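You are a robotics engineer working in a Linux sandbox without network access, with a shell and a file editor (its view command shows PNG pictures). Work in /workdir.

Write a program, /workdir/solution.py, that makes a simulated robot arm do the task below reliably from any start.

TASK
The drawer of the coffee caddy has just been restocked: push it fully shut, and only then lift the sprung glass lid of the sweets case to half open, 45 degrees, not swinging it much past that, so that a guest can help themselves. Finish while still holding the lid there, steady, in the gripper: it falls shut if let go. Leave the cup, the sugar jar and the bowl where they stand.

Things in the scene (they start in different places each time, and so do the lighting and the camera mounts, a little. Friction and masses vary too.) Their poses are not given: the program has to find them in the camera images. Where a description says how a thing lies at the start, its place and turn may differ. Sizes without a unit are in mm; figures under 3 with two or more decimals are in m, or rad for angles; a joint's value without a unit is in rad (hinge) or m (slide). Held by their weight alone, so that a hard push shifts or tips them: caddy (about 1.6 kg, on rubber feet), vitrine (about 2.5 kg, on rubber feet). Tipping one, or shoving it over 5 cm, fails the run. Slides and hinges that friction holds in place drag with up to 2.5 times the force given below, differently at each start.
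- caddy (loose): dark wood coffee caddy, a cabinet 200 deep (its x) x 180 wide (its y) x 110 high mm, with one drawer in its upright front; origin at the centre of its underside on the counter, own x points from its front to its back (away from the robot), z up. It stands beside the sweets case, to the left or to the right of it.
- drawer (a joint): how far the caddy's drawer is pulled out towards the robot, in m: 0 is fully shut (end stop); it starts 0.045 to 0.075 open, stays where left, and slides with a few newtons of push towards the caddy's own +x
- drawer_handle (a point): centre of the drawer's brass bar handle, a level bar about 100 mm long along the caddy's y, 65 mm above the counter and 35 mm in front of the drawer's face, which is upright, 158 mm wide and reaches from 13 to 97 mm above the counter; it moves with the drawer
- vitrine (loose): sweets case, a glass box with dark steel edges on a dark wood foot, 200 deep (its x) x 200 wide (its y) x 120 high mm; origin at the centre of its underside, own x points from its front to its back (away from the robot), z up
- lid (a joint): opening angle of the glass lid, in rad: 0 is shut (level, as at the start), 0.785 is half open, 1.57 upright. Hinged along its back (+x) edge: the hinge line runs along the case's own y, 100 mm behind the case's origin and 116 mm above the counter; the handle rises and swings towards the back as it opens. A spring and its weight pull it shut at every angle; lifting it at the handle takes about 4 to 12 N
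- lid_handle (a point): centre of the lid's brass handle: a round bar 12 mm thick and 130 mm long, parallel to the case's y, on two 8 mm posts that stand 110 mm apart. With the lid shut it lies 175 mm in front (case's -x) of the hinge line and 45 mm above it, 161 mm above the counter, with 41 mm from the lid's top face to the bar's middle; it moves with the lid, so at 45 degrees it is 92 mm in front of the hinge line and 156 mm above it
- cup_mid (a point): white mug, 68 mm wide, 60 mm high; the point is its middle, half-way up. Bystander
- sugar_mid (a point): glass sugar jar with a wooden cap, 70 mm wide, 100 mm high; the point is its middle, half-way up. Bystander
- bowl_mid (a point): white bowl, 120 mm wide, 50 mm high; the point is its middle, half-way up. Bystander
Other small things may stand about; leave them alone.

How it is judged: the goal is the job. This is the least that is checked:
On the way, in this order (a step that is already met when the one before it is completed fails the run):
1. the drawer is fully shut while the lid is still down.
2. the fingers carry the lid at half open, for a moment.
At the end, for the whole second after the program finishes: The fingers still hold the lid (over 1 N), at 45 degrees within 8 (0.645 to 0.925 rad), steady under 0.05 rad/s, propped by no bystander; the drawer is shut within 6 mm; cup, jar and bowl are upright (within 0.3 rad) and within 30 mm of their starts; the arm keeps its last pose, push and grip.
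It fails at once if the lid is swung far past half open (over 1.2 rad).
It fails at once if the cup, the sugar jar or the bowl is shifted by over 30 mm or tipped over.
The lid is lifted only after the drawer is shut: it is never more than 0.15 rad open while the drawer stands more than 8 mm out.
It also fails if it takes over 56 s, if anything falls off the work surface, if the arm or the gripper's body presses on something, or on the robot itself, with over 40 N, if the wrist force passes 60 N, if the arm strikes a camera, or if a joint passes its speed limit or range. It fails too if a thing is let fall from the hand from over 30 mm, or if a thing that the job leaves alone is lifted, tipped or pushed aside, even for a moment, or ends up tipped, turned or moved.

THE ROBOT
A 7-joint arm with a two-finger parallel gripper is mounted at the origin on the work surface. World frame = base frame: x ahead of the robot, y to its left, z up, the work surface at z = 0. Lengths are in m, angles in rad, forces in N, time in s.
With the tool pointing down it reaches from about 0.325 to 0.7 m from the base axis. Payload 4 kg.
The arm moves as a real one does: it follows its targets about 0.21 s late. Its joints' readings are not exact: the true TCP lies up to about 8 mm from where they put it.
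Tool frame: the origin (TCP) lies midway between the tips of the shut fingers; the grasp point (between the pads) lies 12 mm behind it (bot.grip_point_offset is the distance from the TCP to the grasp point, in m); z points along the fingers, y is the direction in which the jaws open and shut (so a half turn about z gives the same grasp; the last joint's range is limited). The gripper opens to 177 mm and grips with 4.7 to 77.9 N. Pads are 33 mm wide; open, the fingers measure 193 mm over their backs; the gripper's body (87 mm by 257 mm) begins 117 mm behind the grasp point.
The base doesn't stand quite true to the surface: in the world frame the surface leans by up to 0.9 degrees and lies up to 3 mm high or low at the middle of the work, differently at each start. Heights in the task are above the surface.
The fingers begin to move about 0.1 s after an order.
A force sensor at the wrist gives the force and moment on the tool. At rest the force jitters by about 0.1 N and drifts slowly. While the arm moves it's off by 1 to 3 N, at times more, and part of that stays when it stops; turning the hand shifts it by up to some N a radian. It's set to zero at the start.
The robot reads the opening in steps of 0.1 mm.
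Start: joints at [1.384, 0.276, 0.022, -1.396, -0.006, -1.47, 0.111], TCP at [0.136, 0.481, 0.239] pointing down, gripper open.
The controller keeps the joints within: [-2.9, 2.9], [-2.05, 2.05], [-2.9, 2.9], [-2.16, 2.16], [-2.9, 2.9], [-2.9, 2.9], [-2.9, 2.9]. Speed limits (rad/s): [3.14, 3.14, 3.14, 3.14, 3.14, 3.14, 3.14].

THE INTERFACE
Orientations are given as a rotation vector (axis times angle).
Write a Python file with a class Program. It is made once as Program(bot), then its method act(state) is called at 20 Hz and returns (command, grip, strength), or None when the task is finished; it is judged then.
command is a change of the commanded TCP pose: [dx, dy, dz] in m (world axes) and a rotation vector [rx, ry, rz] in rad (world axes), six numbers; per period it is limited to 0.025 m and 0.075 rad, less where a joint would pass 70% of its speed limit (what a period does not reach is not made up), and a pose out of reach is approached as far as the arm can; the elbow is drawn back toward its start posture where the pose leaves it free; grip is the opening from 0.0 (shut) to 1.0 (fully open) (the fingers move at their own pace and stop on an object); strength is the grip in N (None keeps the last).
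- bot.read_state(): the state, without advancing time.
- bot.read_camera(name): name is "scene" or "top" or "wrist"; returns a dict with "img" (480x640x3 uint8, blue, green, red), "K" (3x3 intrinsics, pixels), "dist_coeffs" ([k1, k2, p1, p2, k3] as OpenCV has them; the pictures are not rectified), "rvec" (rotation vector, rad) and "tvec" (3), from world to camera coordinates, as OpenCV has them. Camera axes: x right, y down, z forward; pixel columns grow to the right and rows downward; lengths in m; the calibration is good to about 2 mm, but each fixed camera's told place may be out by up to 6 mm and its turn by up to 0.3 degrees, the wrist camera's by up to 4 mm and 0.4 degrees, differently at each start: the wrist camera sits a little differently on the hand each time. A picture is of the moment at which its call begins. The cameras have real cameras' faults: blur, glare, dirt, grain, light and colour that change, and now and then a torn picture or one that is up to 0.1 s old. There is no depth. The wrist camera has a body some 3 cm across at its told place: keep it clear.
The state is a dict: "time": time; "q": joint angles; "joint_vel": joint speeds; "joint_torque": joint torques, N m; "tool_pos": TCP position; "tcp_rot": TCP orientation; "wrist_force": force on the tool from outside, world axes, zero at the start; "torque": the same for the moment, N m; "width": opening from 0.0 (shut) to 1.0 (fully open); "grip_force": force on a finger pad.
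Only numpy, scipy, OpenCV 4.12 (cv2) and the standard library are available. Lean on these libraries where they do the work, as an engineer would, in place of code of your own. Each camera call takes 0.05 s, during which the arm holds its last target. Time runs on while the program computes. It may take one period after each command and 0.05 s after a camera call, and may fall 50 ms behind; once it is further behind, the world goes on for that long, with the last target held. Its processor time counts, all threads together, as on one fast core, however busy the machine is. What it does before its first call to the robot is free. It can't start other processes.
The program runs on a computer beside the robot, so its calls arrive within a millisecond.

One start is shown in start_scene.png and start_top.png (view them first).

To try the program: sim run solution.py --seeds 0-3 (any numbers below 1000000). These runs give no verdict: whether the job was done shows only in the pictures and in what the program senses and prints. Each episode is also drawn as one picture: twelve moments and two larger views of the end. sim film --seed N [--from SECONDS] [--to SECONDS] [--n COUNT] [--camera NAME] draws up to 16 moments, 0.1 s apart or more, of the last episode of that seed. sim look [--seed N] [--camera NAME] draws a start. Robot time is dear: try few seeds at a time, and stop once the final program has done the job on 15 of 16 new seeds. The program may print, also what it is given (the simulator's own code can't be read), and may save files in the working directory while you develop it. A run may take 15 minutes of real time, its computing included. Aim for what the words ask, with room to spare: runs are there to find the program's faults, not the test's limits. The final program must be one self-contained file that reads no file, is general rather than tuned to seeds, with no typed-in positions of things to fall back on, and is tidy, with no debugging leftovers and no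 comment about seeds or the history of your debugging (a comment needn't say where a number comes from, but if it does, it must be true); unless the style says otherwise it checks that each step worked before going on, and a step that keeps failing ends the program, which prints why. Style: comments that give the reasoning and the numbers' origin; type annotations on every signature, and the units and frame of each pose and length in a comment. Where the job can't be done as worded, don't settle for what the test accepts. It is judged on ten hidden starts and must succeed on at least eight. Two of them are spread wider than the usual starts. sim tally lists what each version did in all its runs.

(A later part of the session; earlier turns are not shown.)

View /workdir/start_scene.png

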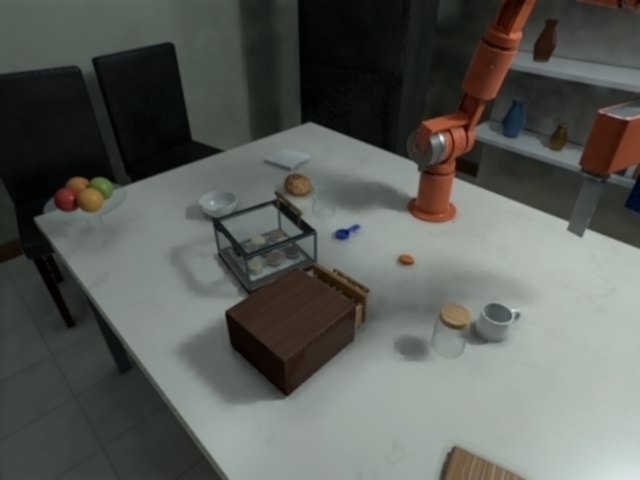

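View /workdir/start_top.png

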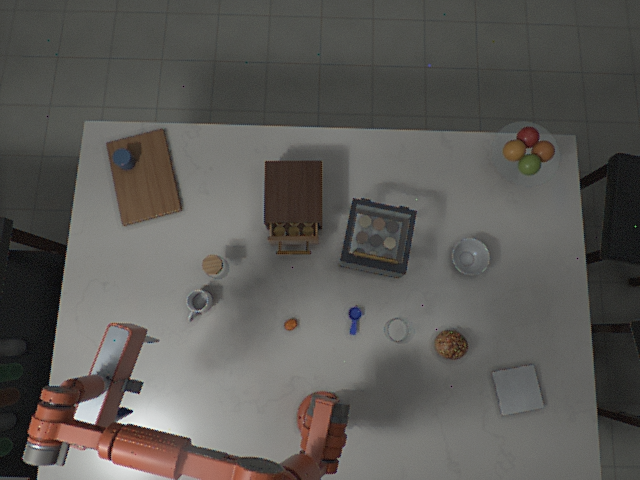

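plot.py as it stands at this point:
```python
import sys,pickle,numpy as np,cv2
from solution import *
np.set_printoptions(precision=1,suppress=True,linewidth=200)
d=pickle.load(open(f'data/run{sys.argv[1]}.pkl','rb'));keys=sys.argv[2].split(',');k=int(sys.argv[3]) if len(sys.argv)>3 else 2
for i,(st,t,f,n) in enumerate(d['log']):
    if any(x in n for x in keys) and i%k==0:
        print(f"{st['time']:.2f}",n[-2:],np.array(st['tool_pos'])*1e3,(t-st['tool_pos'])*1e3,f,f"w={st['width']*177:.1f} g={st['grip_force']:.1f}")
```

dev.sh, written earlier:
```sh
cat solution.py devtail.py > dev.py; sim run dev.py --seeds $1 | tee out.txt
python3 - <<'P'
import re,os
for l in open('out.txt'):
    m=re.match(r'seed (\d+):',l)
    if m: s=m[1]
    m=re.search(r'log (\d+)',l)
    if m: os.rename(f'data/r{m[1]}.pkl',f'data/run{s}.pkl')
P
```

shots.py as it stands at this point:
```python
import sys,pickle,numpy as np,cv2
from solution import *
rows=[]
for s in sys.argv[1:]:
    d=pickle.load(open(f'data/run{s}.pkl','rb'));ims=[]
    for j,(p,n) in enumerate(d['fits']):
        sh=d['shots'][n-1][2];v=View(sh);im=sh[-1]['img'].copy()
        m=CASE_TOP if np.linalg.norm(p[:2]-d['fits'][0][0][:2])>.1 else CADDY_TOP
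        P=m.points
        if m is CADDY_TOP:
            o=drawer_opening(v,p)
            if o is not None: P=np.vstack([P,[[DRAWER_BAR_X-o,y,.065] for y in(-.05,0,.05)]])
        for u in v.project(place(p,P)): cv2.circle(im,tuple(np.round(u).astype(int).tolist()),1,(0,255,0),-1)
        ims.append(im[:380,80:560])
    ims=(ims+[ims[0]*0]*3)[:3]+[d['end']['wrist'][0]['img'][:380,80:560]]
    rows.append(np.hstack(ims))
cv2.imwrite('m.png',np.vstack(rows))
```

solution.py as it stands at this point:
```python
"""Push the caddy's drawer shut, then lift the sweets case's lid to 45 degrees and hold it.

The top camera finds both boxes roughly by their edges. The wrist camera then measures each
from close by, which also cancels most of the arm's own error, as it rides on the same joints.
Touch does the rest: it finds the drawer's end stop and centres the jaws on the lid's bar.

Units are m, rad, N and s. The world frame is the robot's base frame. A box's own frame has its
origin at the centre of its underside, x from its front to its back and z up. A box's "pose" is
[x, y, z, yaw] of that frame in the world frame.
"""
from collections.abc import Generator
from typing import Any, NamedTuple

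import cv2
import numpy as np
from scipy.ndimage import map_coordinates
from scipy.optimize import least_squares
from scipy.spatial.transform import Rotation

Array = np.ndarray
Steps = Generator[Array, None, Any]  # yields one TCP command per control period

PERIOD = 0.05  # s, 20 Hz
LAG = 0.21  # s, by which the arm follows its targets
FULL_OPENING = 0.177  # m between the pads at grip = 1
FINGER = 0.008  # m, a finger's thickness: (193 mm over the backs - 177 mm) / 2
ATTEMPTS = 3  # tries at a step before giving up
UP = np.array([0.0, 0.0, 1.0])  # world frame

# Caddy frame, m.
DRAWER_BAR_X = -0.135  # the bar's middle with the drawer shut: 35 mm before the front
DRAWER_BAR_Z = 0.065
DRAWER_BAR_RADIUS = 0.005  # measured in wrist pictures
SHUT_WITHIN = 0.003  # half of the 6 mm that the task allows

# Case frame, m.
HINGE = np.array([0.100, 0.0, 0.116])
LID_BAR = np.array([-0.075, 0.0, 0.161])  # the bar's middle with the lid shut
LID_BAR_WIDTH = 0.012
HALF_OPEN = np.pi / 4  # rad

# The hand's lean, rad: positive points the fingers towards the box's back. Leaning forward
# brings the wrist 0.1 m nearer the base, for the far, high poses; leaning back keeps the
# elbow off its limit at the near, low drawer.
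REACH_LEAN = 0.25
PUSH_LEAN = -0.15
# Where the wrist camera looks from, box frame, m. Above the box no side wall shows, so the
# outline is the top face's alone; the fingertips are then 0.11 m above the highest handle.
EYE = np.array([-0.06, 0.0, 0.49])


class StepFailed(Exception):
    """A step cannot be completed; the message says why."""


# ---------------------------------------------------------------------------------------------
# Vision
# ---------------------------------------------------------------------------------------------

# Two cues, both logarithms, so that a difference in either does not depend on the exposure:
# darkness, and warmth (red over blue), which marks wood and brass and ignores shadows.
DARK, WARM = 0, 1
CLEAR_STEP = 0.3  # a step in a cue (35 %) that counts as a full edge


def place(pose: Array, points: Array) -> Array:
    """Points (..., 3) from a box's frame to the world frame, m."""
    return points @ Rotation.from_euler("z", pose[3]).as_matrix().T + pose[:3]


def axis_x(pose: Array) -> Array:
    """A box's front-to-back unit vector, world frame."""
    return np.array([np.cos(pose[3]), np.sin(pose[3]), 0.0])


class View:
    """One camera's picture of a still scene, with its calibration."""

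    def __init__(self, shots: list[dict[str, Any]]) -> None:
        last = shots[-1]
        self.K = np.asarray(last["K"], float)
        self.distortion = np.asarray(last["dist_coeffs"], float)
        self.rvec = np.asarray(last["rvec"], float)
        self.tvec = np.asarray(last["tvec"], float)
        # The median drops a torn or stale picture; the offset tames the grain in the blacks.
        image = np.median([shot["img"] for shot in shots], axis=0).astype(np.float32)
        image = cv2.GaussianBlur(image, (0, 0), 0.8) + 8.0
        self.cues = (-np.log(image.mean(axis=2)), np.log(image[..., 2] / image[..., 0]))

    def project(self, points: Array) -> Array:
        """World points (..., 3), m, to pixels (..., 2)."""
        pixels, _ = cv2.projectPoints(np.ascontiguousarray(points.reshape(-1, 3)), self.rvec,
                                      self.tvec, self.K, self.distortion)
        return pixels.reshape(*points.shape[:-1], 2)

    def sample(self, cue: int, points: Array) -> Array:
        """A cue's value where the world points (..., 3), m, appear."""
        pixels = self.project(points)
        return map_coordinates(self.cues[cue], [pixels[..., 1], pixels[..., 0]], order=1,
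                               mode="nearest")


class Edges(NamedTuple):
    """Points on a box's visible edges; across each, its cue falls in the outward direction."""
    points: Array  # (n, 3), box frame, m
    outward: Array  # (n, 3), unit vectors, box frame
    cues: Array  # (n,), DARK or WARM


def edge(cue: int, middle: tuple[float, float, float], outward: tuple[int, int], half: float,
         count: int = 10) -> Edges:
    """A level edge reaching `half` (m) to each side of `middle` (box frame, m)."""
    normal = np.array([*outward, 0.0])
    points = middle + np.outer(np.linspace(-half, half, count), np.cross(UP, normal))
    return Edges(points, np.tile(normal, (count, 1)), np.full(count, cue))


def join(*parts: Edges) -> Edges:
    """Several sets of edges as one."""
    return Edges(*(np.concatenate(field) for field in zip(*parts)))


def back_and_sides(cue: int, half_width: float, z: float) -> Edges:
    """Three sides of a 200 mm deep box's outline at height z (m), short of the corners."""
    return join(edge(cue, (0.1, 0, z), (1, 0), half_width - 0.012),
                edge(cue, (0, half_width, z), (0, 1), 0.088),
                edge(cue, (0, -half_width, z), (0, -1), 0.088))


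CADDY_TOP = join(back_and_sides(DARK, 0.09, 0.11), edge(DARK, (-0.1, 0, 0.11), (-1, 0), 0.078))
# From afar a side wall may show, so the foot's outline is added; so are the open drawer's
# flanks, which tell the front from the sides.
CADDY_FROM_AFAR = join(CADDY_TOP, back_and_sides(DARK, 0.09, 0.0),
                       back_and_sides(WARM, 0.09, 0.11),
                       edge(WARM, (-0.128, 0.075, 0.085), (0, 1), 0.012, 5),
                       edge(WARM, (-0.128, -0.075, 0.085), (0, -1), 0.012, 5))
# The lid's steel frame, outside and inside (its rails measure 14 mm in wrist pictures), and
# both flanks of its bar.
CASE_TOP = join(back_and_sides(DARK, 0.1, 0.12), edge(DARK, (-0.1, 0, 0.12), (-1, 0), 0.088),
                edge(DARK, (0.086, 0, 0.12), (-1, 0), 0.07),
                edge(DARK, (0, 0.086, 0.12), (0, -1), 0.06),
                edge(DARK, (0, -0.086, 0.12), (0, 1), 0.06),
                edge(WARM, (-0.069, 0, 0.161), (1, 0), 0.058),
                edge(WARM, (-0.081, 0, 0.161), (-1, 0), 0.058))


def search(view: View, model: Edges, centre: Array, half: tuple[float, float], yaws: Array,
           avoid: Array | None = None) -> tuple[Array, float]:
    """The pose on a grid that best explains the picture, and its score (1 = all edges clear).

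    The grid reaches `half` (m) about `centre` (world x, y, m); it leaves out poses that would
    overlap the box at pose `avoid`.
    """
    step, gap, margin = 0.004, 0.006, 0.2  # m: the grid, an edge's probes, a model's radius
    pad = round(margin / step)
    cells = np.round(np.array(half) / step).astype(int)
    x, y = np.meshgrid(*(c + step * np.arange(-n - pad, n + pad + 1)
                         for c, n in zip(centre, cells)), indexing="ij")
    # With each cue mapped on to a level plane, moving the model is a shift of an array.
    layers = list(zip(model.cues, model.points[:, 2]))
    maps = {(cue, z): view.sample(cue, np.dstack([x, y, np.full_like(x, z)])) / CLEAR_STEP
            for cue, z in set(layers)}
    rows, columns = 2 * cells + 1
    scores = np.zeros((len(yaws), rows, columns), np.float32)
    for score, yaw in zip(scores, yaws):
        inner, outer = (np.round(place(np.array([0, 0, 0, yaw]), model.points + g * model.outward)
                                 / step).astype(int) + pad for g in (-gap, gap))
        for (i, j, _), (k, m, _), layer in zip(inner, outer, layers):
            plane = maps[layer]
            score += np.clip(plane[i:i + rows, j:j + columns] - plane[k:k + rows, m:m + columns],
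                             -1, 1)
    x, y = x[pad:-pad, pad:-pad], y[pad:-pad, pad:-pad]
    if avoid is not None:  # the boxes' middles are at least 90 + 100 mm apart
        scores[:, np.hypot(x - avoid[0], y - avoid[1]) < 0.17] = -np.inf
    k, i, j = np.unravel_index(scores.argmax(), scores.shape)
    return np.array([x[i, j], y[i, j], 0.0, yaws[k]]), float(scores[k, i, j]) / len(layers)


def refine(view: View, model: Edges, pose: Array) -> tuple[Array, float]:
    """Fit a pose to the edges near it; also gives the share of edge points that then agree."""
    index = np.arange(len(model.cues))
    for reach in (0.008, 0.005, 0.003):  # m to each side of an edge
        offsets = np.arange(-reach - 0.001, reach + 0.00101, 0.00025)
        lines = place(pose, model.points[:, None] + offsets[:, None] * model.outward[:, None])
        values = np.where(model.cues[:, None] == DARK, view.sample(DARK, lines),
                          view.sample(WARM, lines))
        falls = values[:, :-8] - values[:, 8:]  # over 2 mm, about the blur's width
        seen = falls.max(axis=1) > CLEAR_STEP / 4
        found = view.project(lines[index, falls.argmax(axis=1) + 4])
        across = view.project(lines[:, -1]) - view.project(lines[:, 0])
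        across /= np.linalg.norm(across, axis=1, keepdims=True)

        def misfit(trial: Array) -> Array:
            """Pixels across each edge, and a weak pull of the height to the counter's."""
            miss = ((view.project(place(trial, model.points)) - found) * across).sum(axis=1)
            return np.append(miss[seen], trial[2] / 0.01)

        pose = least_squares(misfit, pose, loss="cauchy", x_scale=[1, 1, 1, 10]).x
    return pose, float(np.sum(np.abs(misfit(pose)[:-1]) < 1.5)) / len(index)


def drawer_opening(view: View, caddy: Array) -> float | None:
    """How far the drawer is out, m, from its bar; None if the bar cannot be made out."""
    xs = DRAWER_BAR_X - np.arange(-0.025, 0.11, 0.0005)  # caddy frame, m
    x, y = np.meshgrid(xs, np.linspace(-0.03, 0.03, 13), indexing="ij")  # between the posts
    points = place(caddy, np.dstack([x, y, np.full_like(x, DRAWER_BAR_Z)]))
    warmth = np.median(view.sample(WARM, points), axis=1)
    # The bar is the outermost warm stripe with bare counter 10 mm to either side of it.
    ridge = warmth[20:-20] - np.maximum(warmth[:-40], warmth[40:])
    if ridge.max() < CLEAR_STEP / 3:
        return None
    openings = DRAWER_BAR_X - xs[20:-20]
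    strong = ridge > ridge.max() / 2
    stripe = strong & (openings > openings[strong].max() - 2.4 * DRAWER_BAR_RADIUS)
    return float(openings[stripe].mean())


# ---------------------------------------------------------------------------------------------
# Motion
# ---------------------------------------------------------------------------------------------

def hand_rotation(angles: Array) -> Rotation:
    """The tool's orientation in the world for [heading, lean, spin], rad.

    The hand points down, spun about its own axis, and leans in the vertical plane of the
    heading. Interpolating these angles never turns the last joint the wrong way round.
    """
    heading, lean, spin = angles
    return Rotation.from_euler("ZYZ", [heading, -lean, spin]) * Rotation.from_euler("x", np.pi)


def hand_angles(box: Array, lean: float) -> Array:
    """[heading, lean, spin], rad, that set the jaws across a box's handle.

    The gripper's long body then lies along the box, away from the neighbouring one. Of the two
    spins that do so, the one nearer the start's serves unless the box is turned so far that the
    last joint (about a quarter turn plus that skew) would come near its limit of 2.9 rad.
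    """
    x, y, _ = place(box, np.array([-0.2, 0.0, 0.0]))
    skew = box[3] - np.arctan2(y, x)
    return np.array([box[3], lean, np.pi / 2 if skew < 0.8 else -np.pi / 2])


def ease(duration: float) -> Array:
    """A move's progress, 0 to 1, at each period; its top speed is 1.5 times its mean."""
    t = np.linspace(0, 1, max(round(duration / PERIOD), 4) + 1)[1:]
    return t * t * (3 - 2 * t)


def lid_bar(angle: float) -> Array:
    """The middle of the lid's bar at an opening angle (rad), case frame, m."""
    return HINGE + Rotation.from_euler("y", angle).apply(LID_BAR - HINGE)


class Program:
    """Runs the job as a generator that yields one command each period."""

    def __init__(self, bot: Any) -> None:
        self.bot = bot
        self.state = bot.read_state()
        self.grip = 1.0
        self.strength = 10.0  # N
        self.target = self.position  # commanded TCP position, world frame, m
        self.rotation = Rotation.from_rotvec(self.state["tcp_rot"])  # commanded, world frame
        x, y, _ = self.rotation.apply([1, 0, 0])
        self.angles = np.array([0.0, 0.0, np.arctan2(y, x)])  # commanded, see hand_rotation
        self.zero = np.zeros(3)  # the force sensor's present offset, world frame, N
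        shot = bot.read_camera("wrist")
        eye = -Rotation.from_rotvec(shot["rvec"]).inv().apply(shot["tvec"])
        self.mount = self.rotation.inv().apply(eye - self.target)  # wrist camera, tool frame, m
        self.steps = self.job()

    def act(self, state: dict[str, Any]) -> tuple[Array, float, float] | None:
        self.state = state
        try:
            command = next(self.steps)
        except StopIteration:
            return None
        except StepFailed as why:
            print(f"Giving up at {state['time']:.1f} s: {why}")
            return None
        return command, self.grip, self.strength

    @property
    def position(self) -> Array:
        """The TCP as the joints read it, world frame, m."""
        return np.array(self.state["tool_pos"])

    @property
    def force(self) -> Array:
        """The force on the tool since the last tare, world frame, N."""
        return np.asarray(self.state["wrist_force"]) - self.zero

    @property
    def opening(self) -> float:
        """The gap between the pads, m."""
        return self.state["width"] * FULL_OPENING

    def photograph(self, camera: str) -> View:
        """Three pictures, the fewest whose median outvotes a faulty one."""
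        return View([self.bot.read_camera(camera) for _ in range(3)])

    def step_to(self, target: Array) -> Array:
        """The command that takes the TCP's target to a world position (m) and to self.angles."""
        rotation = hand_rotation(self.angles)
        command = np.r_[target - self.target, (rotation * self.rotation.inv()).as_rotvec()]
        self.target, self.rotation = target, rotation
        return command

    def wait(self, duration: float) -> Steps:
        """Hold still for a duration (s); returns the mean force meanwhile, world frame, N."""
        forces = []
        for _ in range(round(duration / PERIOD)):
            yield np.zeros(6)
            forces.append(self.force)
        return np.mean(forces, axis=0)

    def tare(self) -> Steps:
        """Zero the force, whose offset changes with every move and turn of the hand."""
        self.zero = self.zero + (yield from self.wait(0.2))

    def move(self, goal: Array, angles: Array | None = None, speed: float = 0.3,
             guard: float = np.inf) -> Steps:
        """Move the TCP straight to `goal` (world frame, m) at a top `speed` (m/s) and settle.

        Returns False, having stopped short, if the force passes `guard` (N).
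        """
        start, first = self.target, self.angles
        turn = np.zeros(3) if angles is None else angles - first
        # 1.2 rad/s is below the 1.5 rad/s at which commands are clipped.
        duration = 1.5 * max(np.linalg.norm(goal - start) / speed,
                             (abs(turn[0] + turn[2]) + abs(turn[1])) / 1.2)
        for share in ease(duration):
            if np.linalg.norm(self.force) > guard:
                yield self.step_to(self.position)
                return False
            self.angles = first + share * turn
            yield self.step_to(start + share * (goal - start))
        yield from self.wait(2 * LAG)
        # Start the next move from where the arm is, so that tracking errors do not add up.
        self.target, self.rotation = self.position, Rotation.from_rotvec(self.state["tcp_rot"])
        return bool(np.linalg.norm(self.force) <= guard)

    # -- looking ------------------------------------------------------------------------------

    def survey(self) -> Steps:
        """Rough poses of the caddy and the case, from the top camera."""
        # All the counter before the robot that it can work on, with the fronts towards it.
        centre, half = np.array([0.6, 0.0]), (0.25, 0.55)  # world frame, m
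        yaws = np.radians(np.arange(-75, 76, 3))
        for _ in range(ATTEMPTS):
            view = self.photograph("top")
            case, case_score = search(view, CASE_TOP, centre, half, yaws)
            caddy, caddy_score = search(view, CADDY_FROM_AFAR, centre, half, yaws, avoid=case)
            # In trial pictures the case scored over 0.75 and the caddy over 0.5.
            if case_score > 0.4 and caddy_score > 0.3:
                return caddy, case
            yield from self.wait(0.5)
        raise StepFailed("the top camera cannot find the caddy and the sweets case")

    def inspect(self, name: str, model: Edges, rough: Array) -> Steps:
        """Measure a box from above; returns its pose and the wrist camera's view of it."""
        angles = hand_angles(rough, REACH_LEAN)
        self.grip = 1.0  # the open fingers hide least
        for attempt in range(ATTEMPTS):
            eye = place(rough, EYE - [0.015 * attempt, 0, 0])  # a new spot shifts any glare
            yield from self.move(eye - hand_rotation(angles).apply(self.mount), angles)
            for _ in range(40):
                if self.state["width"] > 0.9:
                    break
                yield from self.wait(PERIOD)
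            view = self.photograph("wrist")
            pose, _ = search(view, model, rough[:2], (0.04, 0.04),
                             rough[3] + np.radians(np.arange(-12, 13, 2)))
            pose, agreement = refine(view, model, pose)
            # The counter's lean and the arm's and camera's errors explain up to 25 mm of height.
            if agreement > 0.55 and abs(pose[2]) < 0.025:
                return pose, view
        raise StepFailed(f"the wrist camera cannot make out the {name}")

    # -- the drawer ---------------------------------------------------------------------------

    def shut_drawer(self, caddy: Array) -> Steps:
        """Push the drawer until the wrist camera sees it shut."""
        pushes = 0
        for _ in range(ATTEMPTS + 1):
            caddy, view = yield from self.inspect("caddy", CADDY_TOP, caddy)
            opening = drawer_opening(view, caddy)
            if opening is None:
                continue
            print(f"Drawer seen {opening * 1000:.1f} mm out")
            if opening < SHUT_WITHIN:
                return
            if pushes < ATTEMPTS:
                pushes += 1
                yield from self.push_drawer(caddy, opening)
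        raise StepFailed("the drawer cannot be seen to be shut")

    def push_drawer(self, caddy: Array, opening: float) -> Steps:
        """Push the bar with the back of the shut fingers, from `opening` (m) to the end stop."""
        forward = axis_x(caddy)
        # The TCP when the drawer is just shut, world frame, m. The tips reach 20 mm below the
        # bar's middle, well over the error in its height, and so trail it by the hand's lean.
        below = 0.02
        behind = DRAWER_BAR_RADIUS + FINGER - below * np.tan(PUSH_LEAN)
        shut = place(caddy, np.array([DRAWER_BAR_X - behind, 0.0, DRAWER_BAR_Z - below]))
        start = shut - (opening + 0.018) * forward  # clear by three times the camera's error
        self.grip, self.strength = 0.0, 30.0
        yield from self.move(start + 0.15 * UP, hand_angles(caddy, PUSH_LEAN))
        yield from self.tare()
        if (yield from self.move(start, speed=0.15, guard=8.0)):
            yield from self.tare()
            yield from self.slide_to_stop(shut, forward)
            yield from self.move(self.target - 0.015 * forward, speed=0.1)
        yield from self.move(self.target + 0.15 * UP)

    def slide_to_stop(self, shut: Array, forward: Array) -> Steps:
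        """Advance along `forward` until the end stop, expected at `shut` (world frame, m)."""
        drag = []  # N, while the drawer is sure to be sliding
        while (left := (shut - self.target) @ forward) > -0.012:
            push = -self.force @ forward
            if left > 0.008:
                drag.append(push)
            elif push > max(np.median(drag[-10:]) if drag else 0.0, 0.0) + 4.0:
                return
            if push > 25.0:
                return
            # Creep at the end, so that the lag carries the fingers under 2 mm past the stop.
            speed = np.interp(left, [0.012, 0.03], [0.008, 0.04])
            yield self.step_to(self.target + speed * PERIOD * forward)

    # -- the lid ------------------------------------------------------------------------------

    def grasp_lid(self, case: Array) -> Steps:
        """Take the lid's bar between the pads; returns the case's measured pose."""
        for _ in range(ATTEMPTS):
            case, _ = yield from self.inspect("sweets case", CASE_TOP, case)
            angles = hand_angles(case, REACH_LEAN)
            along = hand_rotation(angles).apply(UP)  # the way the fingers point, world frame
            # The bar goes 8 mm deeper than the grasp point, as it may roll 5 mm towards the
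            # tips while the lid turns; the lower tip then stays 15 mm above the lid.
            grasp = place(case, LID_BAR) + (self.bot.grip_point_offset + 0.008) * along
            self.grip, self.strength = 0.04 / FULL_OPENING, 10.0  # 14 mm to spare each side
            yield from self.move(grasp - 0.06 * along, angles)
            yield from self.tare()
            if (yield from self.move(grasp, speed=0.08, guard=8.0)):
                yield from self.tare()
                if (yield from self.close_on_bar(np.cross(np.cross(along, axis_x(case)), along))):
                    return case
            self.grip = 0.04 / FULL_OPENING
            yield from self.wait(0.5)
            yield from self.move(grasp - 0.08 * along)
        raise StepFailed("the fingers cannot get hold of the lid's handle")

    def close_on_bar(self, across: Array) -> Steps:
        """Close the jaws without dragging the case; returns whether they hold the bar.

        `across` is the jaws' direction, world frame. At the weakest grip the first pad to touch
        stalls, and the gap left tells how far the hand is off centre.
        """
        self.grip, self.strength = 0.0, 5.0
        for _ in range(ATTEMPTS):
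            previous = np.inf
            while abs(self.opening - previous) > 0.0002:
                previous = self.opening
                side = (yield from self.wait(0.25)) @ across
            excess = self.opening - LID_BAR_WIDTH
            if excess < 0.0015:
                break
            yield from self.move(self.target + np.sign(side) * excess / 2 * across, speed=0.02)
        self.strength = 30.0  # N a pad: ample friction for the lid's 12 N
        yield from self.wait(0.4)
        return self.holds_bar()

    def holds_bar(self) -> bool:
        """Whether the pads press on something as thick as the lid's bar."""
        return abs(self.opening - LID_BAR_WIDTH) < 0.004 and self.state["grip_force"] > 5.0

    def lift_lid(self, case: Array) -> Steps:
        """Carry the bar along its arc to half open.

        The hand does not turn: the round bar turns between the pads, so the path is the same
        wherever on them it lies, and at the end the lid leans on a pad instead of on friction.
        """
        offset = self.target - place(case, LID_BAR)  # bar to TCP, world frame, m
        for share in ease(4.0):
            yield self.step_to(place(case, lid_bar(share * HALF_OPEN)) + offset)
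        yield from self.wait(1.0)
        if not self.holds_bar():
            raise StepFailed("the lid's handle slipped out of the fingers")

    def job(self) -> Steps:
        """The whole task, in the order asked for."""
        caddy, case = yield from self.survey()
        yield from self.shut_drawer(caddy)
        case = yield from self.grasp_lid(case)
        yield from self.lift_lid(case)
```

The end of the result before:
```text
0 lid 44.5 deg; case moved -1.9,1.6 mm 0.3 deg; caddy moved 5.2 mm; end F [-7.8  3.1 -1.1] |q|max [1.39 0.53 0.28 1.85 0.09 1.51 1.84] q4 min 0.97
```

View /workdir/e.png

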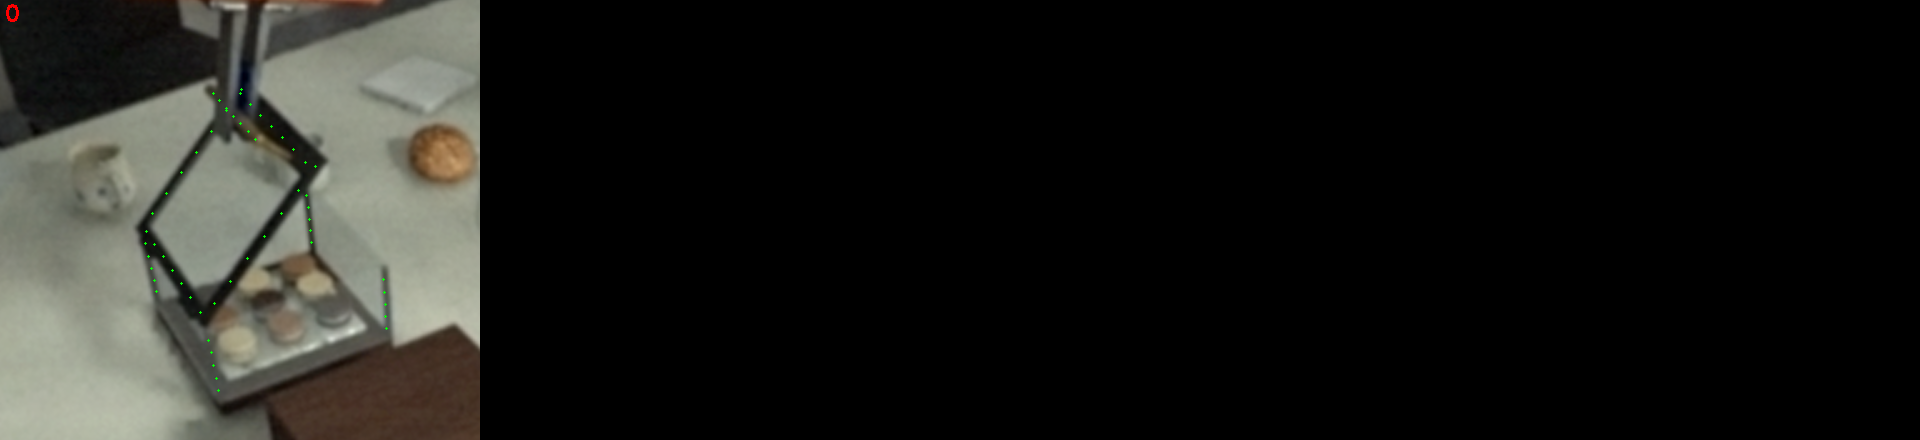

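```bash
cd /workdir; python3 - <<'E'
s=open('solution.py').read()
a=s.index('    def slide_to_stop');b=s.index('    # -- the lid')
s=s[:a]+'''    def slide_to_stop(self, shut: Array, forward: Array) -> Steps:
        """Advance along `forward` until the end stop, expected at `shut` (world frame, m).

        The caddy itself can slide at as little as 6 N, so the stop is taken to be a rise of
        2 N (five times the sensor's noise in motion) over the drawer's own drag.
        """
        drag = [0.0]  # N, while the drawer is sure to be sliding
        pushes = [0.0]  # N
        while (left := (shut - self.position) @ forward) > -0.008:
            pushes.append(-self.force @ forward)
            if left > 0.008:
                drag.append(pushes[-1])
            elif min(pushes[-2:]) > np.median(drag[-10:]) + 2.0:
                break
            if pushes[-1] > 25.0 or (self.target - self.position) @ forward > 0.03:
                break  # jammed
            # Creep at the end, so that the lag carries the fingers under 2 mm past the stop.
            speed = np.interp((shut - self.target) @ forward, [0.012, 0.03], [0.007, 0.04])
            yield self.step_to(self.target + speed * PERIOD * forward)
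        yield self.step_to(self.position)  # take the load off at once

'''+s[b:]
a=s.index('    def close_on_bar');b=s.index('    def holds_bar')
s=s[:a]+'''    def close_on_bar(self, across: Array) -> Steps:
        """Close the jaws without dragging the case; returns whether they hold the bar.

        The jaws close slowly while the hand gives way to any force along `across` (their
        direction, world frame), so that the first pad to touch centres them on the bar.
        """
        # m/s per N. The arm's stiffness, about 2 N/mm, makes this a loop of 2 /s: calm in
        # spite of the lag.
        give = 0.001
        gaps = np.arange(0.026, 0.008, -0.008 * PERIOD)  # m, at 8 mm/s
        self.strength = 30.0  # N a pad: ample friction for the lid's 12 N
        for gap in np.r_[gaps, np.zeros(12)]:
            self.grip = gap / FULL_OPENING
            side = np.clip(self.force @ across, -10.0, 10.0)
            yield self.step_to(self.target + give * side * PERIOD * across)
        return self.holds_bar()

'''+s[b:]
s=s.replace("""                if (yield from self.close_on_bar(np.cross(np.cross(along, axis_x(case)), along))):""","""                if (yield from self.close_on_bar(hand_rotation(angles).apply([0, 1, 0]))):""")
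s=s.replace("EYE = np.array([-0.06, 0.0, 0.49])","EYE = np.array([-0.08, 0.0, 0.49])")
s=s.replace("""        for attempt in range(ATTEMPTS):
            eye = place(rough, EYE - [0.015 * attempt, 0, 0])  # a new spot shifts any glare
""","""        for aside in (0.0, 0.025, -0.025):  # m; a new spot shifts any glare or dirt
            eye = place(rough, EYE + [0, aside, 0])
""")
open('solution.py','w').write(s)
E
bash dev.sh 1,3,11,14; python3 ev.py 1 3 11 14; python3 shots.py 1 3 11 14
```

View /workdir/e.png

View /workdir/m.png

```text
seed 1: ran (31.46 s, 0.41 s of it while the program computed)
  peaks (forces smoothed over 0.04 s; joint_speed as a share of its limit): {'wrist_N': 8.74, 'joint_speed': 0.28}
  printed:
      fit [ 0.6702 -0.0635 -0.0103 -0.0206] 1.0
    Drawer seen 49.8 mm out
      fit [ 0.6721 -0.0633 -0.0103 -0.0194] 1.0
    Drawer seen 1.8 mm out
      fit [ 0.5595  0.2155 -0.0099  0.2792] 0.84
      log 1332455
seed 3: ran (31.62 s, 0.42 s of it while the program computed)
  peaks (forces smoothed over 0.04 s; joint_speed as a share of its limit): {'wrist_N': 10.65, 'joint_speed': 0.27}
  printed:
      fit [ 0.6914 -0.1052 -0.0068 -0.0891] 0.95
    Drawer seen 49.3 mm out
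      fit [ 0.6915 -0.1051 -0.0068 -0.0879] 1.0
    Drawer seen 0.8 mm out
      fit [ 0.5229  0.1693 -0.0077 -0.315 ] 0.87
      log 1333193
seed 11: ran (30.45 s, 0.4 s of it while the program computed)
  peaks (forces smoothed over 0.04 s; joint_speed as a share of its limit): {'wrist_N': 9.0, 'joint_speed': 0.28}
  printed:
      fit [ 0.5984  0.1698 -0.0109  0.1439] 0.85
    Drawer seen 64.5 mm out
      fit [ 0.6001  0.1702 -0.0105  0.1472] 1.0
    Drawer seen 0.0 mm out
      fit [ 0.5726 -0.2432 -0.0103 -0.5882] 0.88
      log 1316078
seed 14: ran (32.37 s, 0.42 s of it while the program computed)
  peaks (forces smoothed over 0.04 s; joint_speed as a share of its limit): {'wrist_N': 7.46, 'joint_speed': 0.32}
  printed:
      fit [ 0.7001 -0.0788 -0.0036  0.6273] 0.82
    Drawer seen 63.0 mm out
      fit [ 0.7    -0.0787 -0.0044  0.6272] 0.9
    Drawer seen 0.0 mm out
      fit [ 0.6574  0.1737 -0.0058  0.0825] 0.86
      log 1347695
seed 1 drawn, picture: /workdir/pics/film_23_1.png
seed 3 drawn, picture: /workdir/pics/film_23_3.png
seed 11 drawn, picture: /workdir/pics/film_23_11.png
seed 14 drawn, picture: /workdir/pics/film_23_14.png
4 run
1 lid 39.1 deg; case moved 11.8,11.4 mm 1.9 deg; caddy moved 1.9 mm; end F [-7.8 -3.3 -1.5] |q|max [1.39 0.6  0.35 1.83 0.12 1.53 1.75] q4 min 1.02
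3 lid 44.8 deg; case moved -1.0,-0.4 mm 0.4 deg; caddy moved 0.1 mm; end F [-7.2  1.  -1.4] |q|max [1.38 0.64 0.37 1.87 0.26 1.57 1.71] q4 min 0.88
11 lid 41.1 deg; case moved 4.8,-7.2 mm -0.9 deg; caddy moved 1.7 mm; end F [-7.3  4.8 -0.2] |q|max [1.38 0.5  0.24 1.88 0.08 1.48 1.51] q4 min 1.28
14 lid 45.2 deg; case moved -0.2,-1.1 mm 0.1 deg; caddy moved 0.1 mm; end F [-6.5 -0.  -4.2] |q|max [1.38 0.7  0.44 1.63 0.31 1.59 1.32] q4 min 1.08
```

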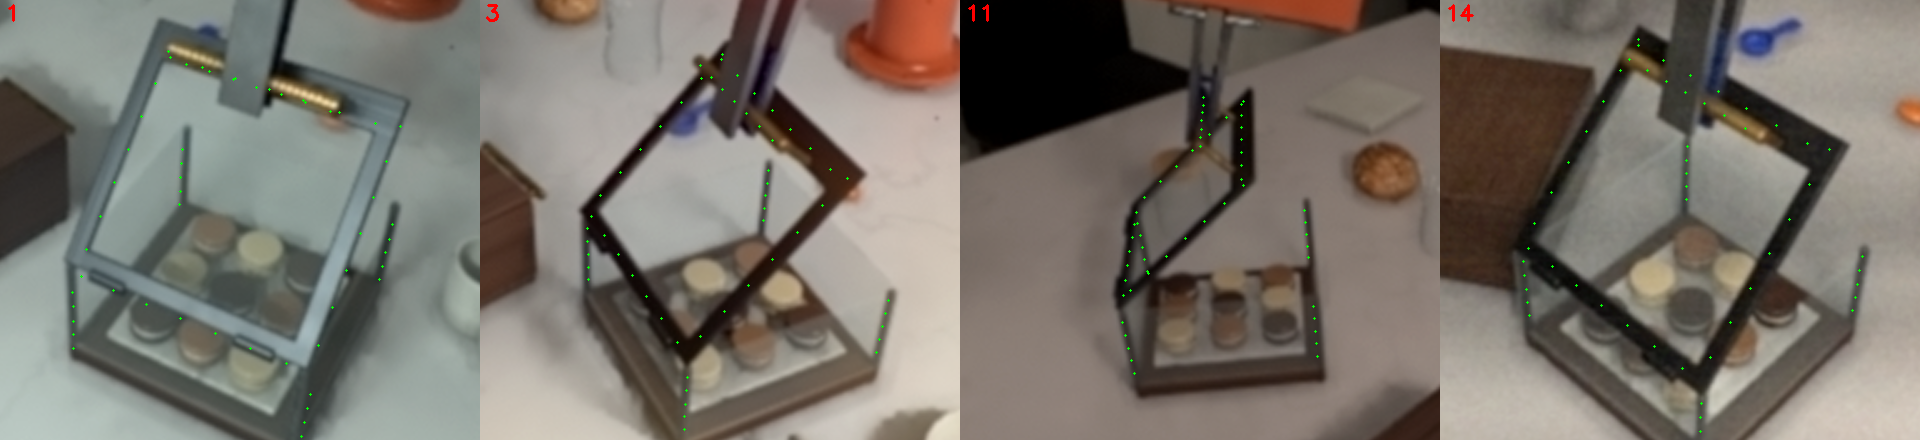

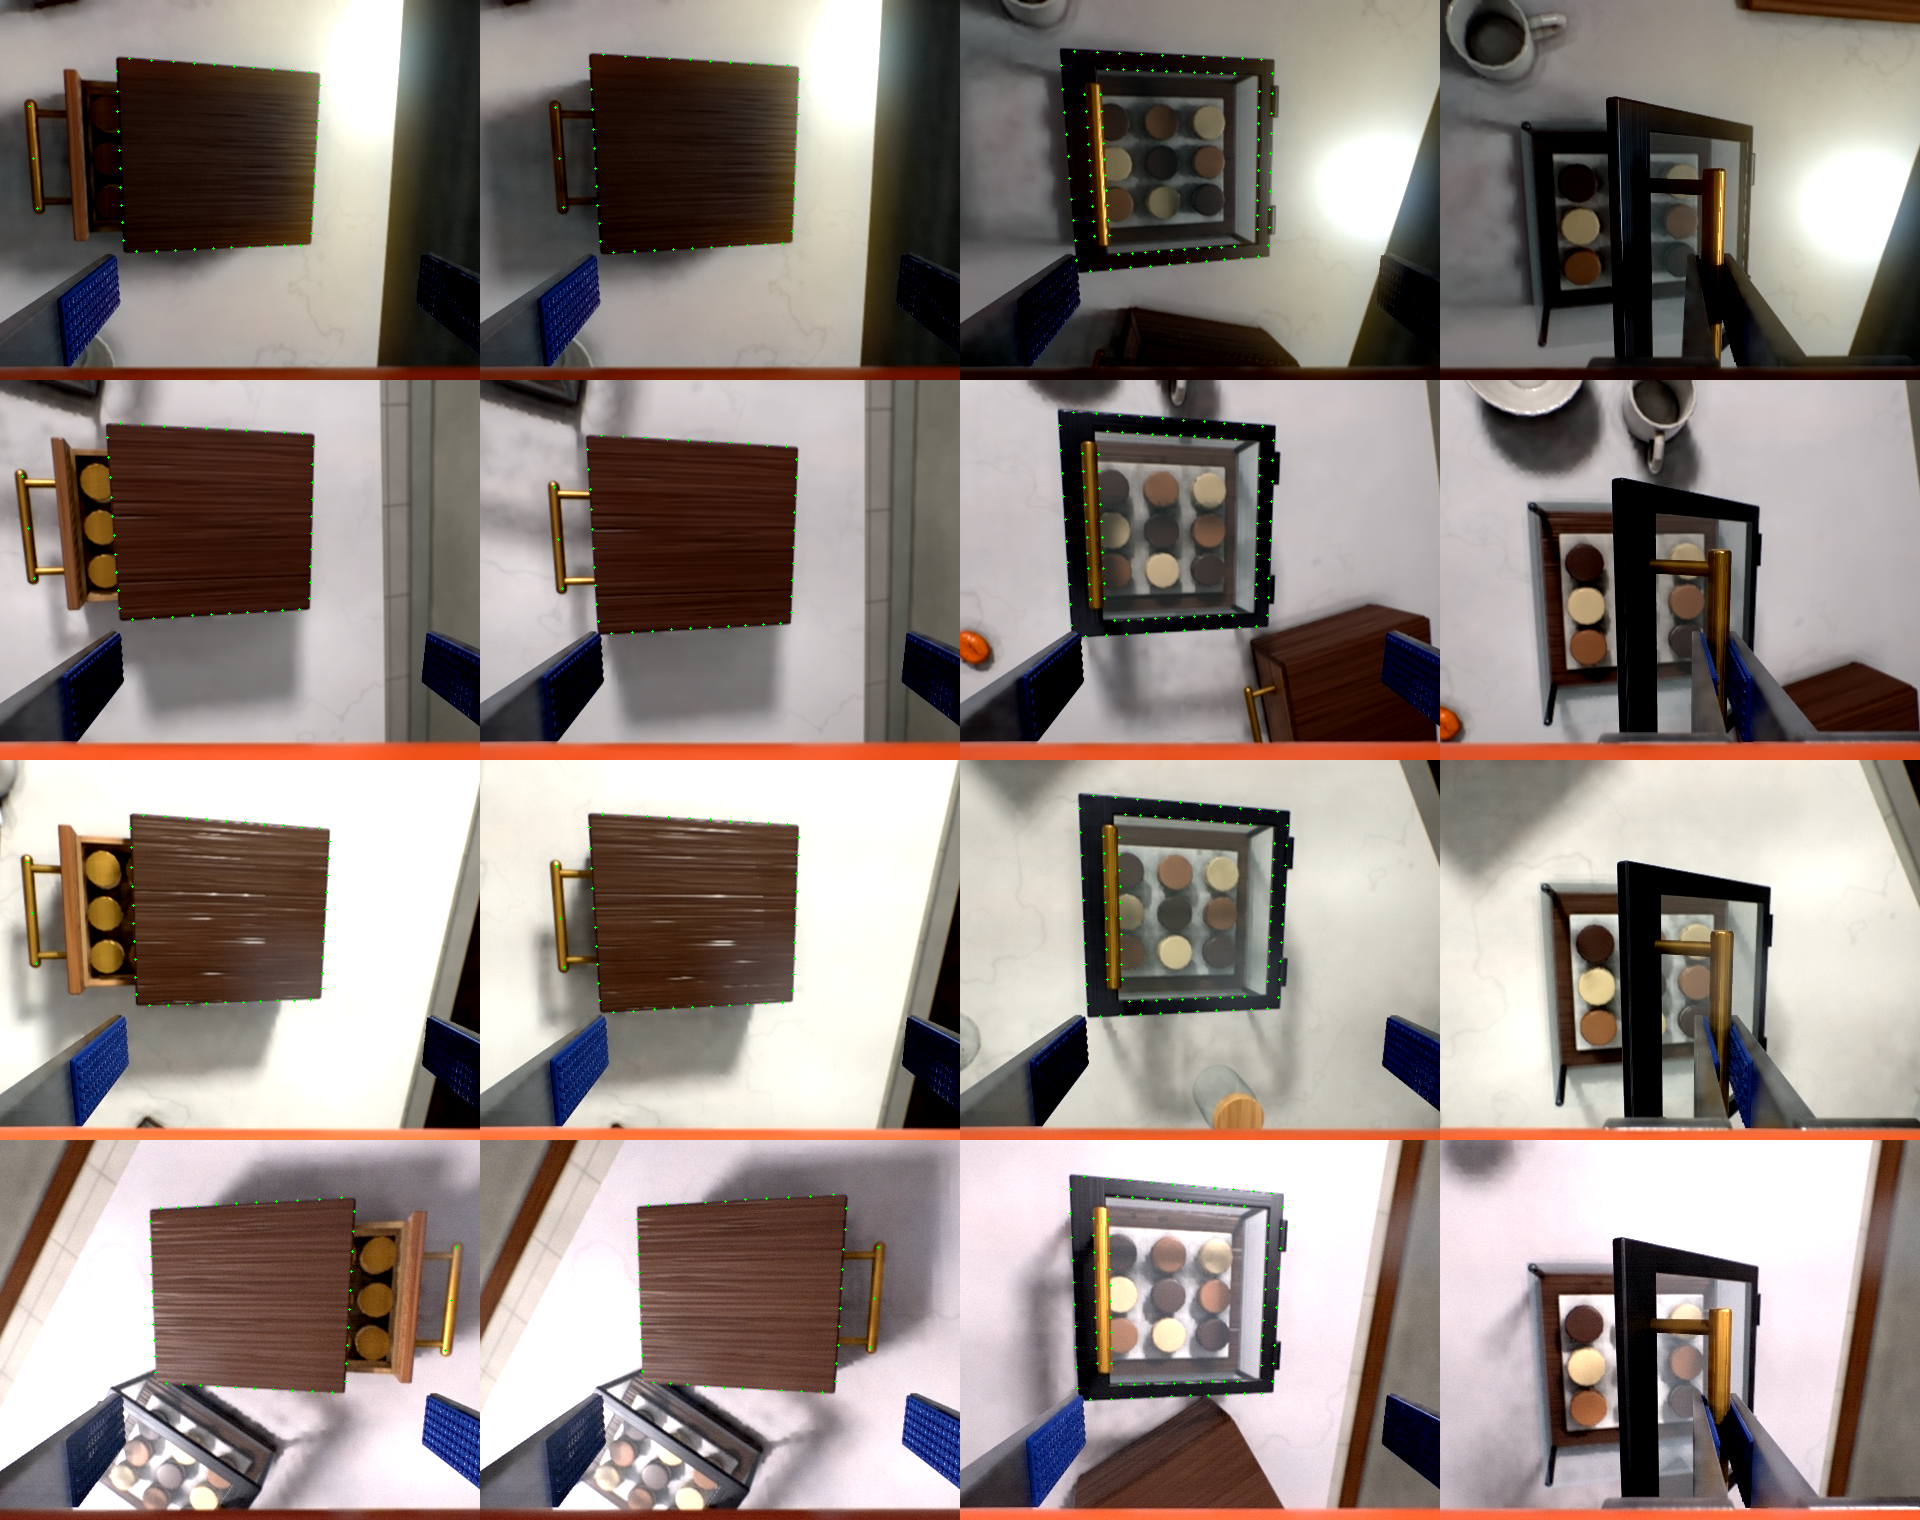

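```bash
cd /workdir; python3 plot.py 11 close_on_bar,lift_lid 4; python3 plot.py 1 slide_to_stop 3 | tail -12;python3 plot.py 3 slide_to_stop 3 | tail -8; python3 plot.py 14 slide_to_stop 3 | tail -8
cat > res.py <<'E'
import pickle,sys
from solution import *
np.set_printoptions(precision=1,suppress=True,linewidth=200)
for s in sys.argv[1:]:
    d=pickle.load(open(f'data/run{s}.pkl','rb'))
    p,n=d['fits'][-1];v=View(d['shots'][n-1][2]);m=CASE_TOP;p,a=refine(v,m,p)
    off=np.arange(-.005,.00501,.00025)
    L=place(p,m.points[:,None]+off[:,None]*m.outward[:,None])
    val=np.where(m.cues[:,None]==0,v.sample(0,L),v.sample(1,L));f=val[:,:-8]-val[:,8:]
    print(s,p[:3]*1e3,round(a,2),np.median(off[f.argmax(1)+4].reshape(-1,10),1)*1e3,'caddy z',round(d['fits'][0][0][2]*1e3,1))
E
python3 res.py 0 1 3 11 14; sed -i 's/(0.086, 0, 0.12)/(0.086, 0, 0.112)/; s/0.086, 0.12)/0.086, 0.112)/' solution.py;  python3 res.py 0 1 3 11 14
```

```text
21.00 ['grasp_lid', 'close_on_bar'] [ 514.  -203.3  130.8] [-0.1 -0.4  0.5] [-0.2  0.   0.2] w=35.7 g=0.0
21.20 ['grasp_lid', 'close_on_bar'] [ 514.  -203.6  130.7] [-0.1 -0.1  0.5] [0.2 0.3 0.1] w=24.8 g=0.0
21.40 ['grasp_lid', 'close_on_bar'] [ 513.9 -203.6  130.5] [-0.  -0.   0.7] [0.1 0.1 0.1] w=23.0 g=0.0
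21.60 ['grasp_lid', 'close_on_bar'] [ 513.9 -203.7  130.3] [ 0.  -0.   0.9] [-0.  0.  0.] w=21.4 g=0.0
21.80 ['grasp_lid', 'close_on_bar'] [ 513.8 -203.7  130.2] [0. 0. 1.] [0.  0.1 0. ] w=19.8 g=0.0
22.00 ['grasp_lid', 'close_on_bar'] [ 513.8 -203.7  130.4] [-0.   0.1  0.8] [-0.3  0.3  0.1] w=18.2 g=0.0
22.20 ['grasp_lid', 'close_on_bar'] [ 513.9 -203.7  130.8] [-0.1  0.   0.4] [0.2 0.1 0.2] w=16.6 g=0.0
22.40 ['grasp_lid', 'close_on_bar'] [ 513.9 -203.7  131. ] [-0.1  0.   0.2] [ 0.3  0.1 -0.1] w=15.0 g=0.0
22.60 ['grasp_lid', 'close_on_bar'] [ 513.9 -203.7  131. ] [-0.1  0.   0.2] [ 0.3  0.1 -0.1] w=13.4 g=0.0
22.80 ['grasp_lid', 'close_on_bar'] [ 513.5 -203.4  130.7] [ 0.2 -0.2  0.4] [-2.4  1.6  1.4] w=11.8 g=1.4
23.00 ['grasp_lid', 'close_on_bar'] [ 513.1 -203.2  130.6] [ 0.  -0.   0.4] [-2.7  1.4  1. ] w=10.6 g=24.0
23.20 ['grasp_lid', 'close_on_bar'] [ 513.1 -203.2  130.8] [-0.1  0.1  0.2] [-0.   0.1 -0.5] w=10.6 g=30.0
23.40 ['grasp_lid', 'close_on_bar'] [ 513.1 -203.2  130.8] [-0.2  0.1  0.2] [ 0.3  0.2 -0.7] w=10.6 g=30.0
23.60 ['grasp_lid', 'close_on_bar'] [ 513.2 -203.2  130.8] [-0.1  0.1  0.1] [ 0.5 -0.  -0.8] w=10.6 g=30.0
23.80 ['job', 'lift_lid'] [ 513.2 -203.2  130.8] [-0.  -0.   0.7] [ 0.5  0.  -1. ] w=10.6 g=30.0
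24.00 ['job', 'lift_lid'] [ 513.2 -203.2  130.9] [ 0.5 -0.4  3. ] [ 0.4  0.1 -1.5] w=10.6 g=30.0
24.20 ['job', 'lift_lid'] [ 513.3 -203.3  131.5] [ 1.4 -1.   6.5] [ 3.4 -1.2 -5.9] w=10.6 g=30.0
24.40 ['job', 'lift_lid'] [ 514.1 -203.9  135.7] [ 2.  -1.3  7.8] [ 4.  -1.1 -7.2] w=10.6 g=30.0
24.60 ['job', 'lift_lid'] [ 515.4 -204.7  141.2] [ 2.7 -1.8  9. ] [ 4.2 -0.9 -7.4] w=10.6 g=30.0
24.80 ['job', 'lift_lid'] [ 517.2 -205.9  147.9] [ 3.5 -2.4  9.9] [ 4.2 -1.5 -8.3] w=10.6 g=30.0
25.00 ['job', 'lift_lid'] [ 519.4 -207.3  155.2] [ 4.5 -3.1 10.9] [ 2.3 -0.8 -7.6] w=10.6 g=30.0
25.20 ['job', 'lift_lid'] [ 522.2 -209.1  163.4] [ 5.5 -3.9 11.5] [ 0.8  0.2 -7.3] w=10.6 g=30.0
25.40 ['job', 'lift_lid'] [ 526.  -211.6  173. ] [ 6.1 -4.3 10.6] [-1.2  1.2 -6.3] w=10.6 g=30.0
25.60 ['job', 'lift_lid'] [ 530.3 -214.3  182.4] [ 6.8 -4.9 10. ] [-2.8  3.8 -4.9] w=10.6 g=30.0
25.80 ['job', 'lift_lid'] [ 534.5 -217.1  190.3] [ 8.1 -5.7 10.5] [-4.1  5.  -3.4] w=10.6 g=30.0
26.00 ['job', 'lift_lid'] [ 539.8 -220.8  198.8] [ 8.5 -5.9  9.8] [-5.2  4.5 -2.5] w=10.6 g=30.0
26.20 ['job', 'lift_lid'] [ 545.4 -224.6  206.9] [ 8.7 -6.   9. ] [-4.1  4.4 -3.7] w=10.6 g=30.0
26.40 ['job', 'lift_lid'] [ 551.2 -228.5  214.4] [ 8.8 -5.9  7.9] [-5.   4.4 -3.2] w=10.6 g=30.0
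26.60 ['job', 'lift_lid'] [ 557.  -232.4  221.1] [ 8.5 -5.8  6.8] [-4.6  4.4 -2.8] w=10.6 g=30.0
26.80 ['job', 'lift_lid'] [ 562.6 -236.1  226.9] [ 8.1 -5.5  5.6] [-4.8  4.3 -2.4] w=10.6 g=30.0
27.00 ['job', 'lift_lid'] [ 567.7 -239.5  231.7] [ 7.4 -5.   4.5] [-4.9  4.5 -2.6] w=10.6 g=30.1
27.20 ['job', 'lift_lid'] [ 572.2 -242.4  235.6] [ 6.4 -4.4  3.3] [-5.   3.5 -2.9] w=10.6 g=30.4
27.40 ['job', 'lift_lid'] [ 575.8 -244.8  238.4] [ 5.2 -3.7  2.3] [-5.5  3.6 -3.1] w=10.6 g=30.5
27.60 ['job', 'lift_lid'] [ 578.4 -246.5  240.4] [ 3.6 -2.7  1.1] [-6.   3.2 -3.1] w=10.6 g=30.8
27.80 ['lift_lid', 'wait'] [ 580.  -247.5  241.5] [ 2.2 -1.7  0. ] [-5.7  3.7 -2.9] w=10.6 g=30.4
28.00 ['lift_lid', 'wait'] [ 580.2 -247.7  241.7] [ 1.9 -1.5 -0.2] [-5.7  3.8 -3. ] w=10.6 g=30.3
28.20 ['lift_lid', 'wait'] [ 580.3 -247.7  241.7] [ 1.9 -1.5 -0.2] [-6.1  4.  -2.3] w=10.6 g=30.3
28.40 ['lift_lid', 'wait'] [ 580.3 -247.7  241.7] [ 1.8 -1.5 -0.2] [-6.6  4.3 -1.3] w=10.6 g=30.2
28.60 ['lift_lid', 'wait'] [ 580.3 -247.7  241.7] [ 1.8 -1.5 -0.2] [-7.1  4.6 -0.6] w=10.6 g=30.2
11.71 ['push_drawer', 'slide_to_stop'] [509.7 -61.   34.4] [1.9 0.2 0.3] [-3.3  0.2 -3. ] w=0.5 g=1.3
11.86 ['push_drawer', 'slide_to_stop'] [510.7 -61.   34.4] [1.9 0.2 0.3] [-3.5  0.2 -2.7] w=0.5 g=1.3
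12.01 ['push_drawer', 'slide_to_stop'] [511.8 -61.1  34.4] [1.9 0.2 0.3] [-2.9  0.  -2.9] w=0.5 g=1.3
12.16 ['push_drawer', 'slide_to_stop'] [512.8 -61.1  34.4] [1.9 0.2 0.4] [-3.   0.4 -2.9] w=0.5 g=1.3
12.31 ['push_drawer', 'slide_to_stop'] [513.9 -61.1  34.4] [1.9 0.2 0.4] [-3.2  0.5 -2.6] w=0.5 g=1.3
12.46 ['push_drawer', 'slide_to_stop'] [514.9 -61.1  34.4] [1.9 0.2 0.3] [-3.5  0.5 -2.2] w=0.5 g=1.3
12.61 ['push_drawer', 'slide_to_stop'] [516.  -61.1  34.4] [1.8 0.2 0.3] [-3.4  0.8 -2.3] w=0.5 g=1.3
12.76 ['push_drawer', 'slide_to_stop'] [517.  -61.2  34.4] [1.9 0.2 0.3] [-3.8  0.7 -2.2] w=0.5 g=1.3
12.91 ['push_drawer', 'slide_to_stop'] [518.1 -61.2  34.4] [1.9 0.2 0.3] [-3.1  0.6 -2.8] w=0.5 g=1.3
13.06 ['push_drawer', 'slide_to_stop'] [519.1 -61.2  34.4] [1.9 0.2 0.4] [-3.4  0.5 -2.7] w=0.5 g=1.3
13.21 ['push_drawer', 'slide_to_stop'] [519.7 -61.2  34.3] [2.4 0.2 0.4] [-4.5  0.6 -2.2] w=0.5 g=1.9
13.36 ['push_drawer', 'slide_to_stop'] [520.  -61.3  34.2] [0. 0. 0.] [-5.5  0.7 -2. ] w=0.5 g=2.5
12.32 ['push_drawer', 'slide_to_stop'] [533.8 -91.6  38. ] [ 1.7 -0.2  0.2] [-3.   2.5  5.1] w=0.5 g=2.3
12.47 ['push_drawer', 'slide_to_stop'] [534.8 -91.7  38. ] [ 1.7 -0.2  0.2] [-3.5  2.5  5.4] w=0.5 g=2.3
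12.62 ['push_drawer', 'slide_to_stop'] [535.9 -91.8  38.1] [ 1.7 -0.2  0.2] [-3.2  2.6  5.3] w=0.5 g=2.3
12.78 ['push_drawer', 'slide_to_stop'] [536.9 -91.9  38.1] [ 1.7 -0.2  0.2] [-3.3  2.7  5.6] w=0.5 g=2.3
12.93 ['push_drawer', 'slide_to_stop'] [538.  -91.9  38.1] [ 1.7 -0.2  0.2] [-3.2  2.8  5.3] w=0.5 g=2.3
13.07 ['push_drawer', 'slide_to_stop'] [539.1 -92.   38.1] [ 1.7 -0.2  0.2] [-3.3  2.6  5.6] w=0.5 g=2.3
13.22 ['push_drawer', 'slide_to_stop'] [539.9 -92.1  38.1] [ 1.9 -0.2  0.2] [-3.9  2.9  6.2] w=0.5 g=2.6
13.38 ['push_drawer', 'slide_to_stop'] [539.9 -92.1  38.1] [0. 0. 0.] [-5.5  3.3  7.5] w=0.5 g=3.7
11.72 ['push_drawer', 'slide_to_stop'] [ 571.6 -171.5   41.4] [1.6 0.7 0.4] [-1.  -1.7  0.1] w=0.5 g=0.9
11.87 ['push_drawer', 'slide_to_stop'] [ 572.4 -170.9   41.4] [1.7 0.7 0.3] [-1.2 -1.3 -0.5] w=0.5 g=0.9
12.02 ['push_drawer', 'slide_to_stop'] [ 573.1 -170.4   41.4] [1.8 0.8 0.3] [-1.5 -1.7 -0.5] w=0.5 g=0.9
12.17 ['push_drawer', 'slide_to_stop'] [ 574.  -169.8   41.4] [1.7 0.8 0.3] [-1.5 -1.  -0.5] w=0.5 g=0.9
12.32 ['push_drawer', 'slide_to_stop'] [ 574.9 -169.2   41.4] [1.7 0.8 0.3] [-1.4 -0.7 -0.2] w=0.5 g=1.5
12.47 ['push_drawer', 'slide_to_stop'] [ 575.8 -168.7   41.5] [1.7 1.  0.2] [-1.6 -0.7  0.2] w=0.5 g=0.9
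12.62 ['push_drawer', 'slide_to_stop'] [ 576.4 -168.2   41.5] [1.9 1.1 0.3] [-2.2 -0.9  0.3] w=0.5 g=1.2
12.77 ['push_drawer', 'slide_to_stop'] [ 576.4 -168.2   41.5] [2.7 1.7 0.3] [-4.1 -1.2  1.3] w=0.5 g=2.2
0 [ 607.3 -237.5   -6.6] 0.91 [ 1.   0.5  0.3 -0.2  0.5  0.8  0.5  0.   0.6] caddy z -4.5
1 [559.5 215.5  -9.9] 0.86 [ 1.3  0.3  0.5  0.1  1.3  0.8  0.5 -4.   0. ] caddy z -10.3
3 [522.9 169.3  -7.7] 0.87 [ 0.3 -0.2 -0.2  0.  -0.2  0.   0.1 -1.5 -0.2] caddy z -6.8
11 [ 572.6 -243.2  -10.3] 0.88 [ 1.   0.1  0.   0.   0.3  0.3  0.4 -1.2 -0.5] caddy z -10.9
14 [657.4 173.7  -5.7] 0.86 [ 0.6  0.8 -0.7 -0.7  0.8  0.8 -1.2 -0.2  1.1] caddy z -3.6
0 [ 607.6 -237.6   -3.6] 0.89 [-0.4 -0.4 -0.5 -0.4 -1.1 -0.7 -0.4 -0.2  0.6] caddy z -4.5
1 [559.8 215.5  -6.2] 0.94 [-0.9 -0.4 -0.6  0.3 -0.4 -0.2 -0.5 -4.   0.3] caddy z -10.3
3 [523.2 169.3  -1.4] 0.59 [-2.6 -2.  -1.6  0.  -0.5 -0.4 -0.4 -2.  -0.1] caddy z -6.8
11 [ 572.7 -243.2   -7.6] 0.77 [-0.2 -0.6 -0.6 -0.2 -2.1 -1.  -0.6 -1.5 -0.5] caddy z -10.9
14 [657.6 174.3  -4.4] 0.77 [-0.1 -0.2 -0.6 -0.6 -1.7 -0.2 -3.4 -0.5  1.1] caddy z -3.6
```

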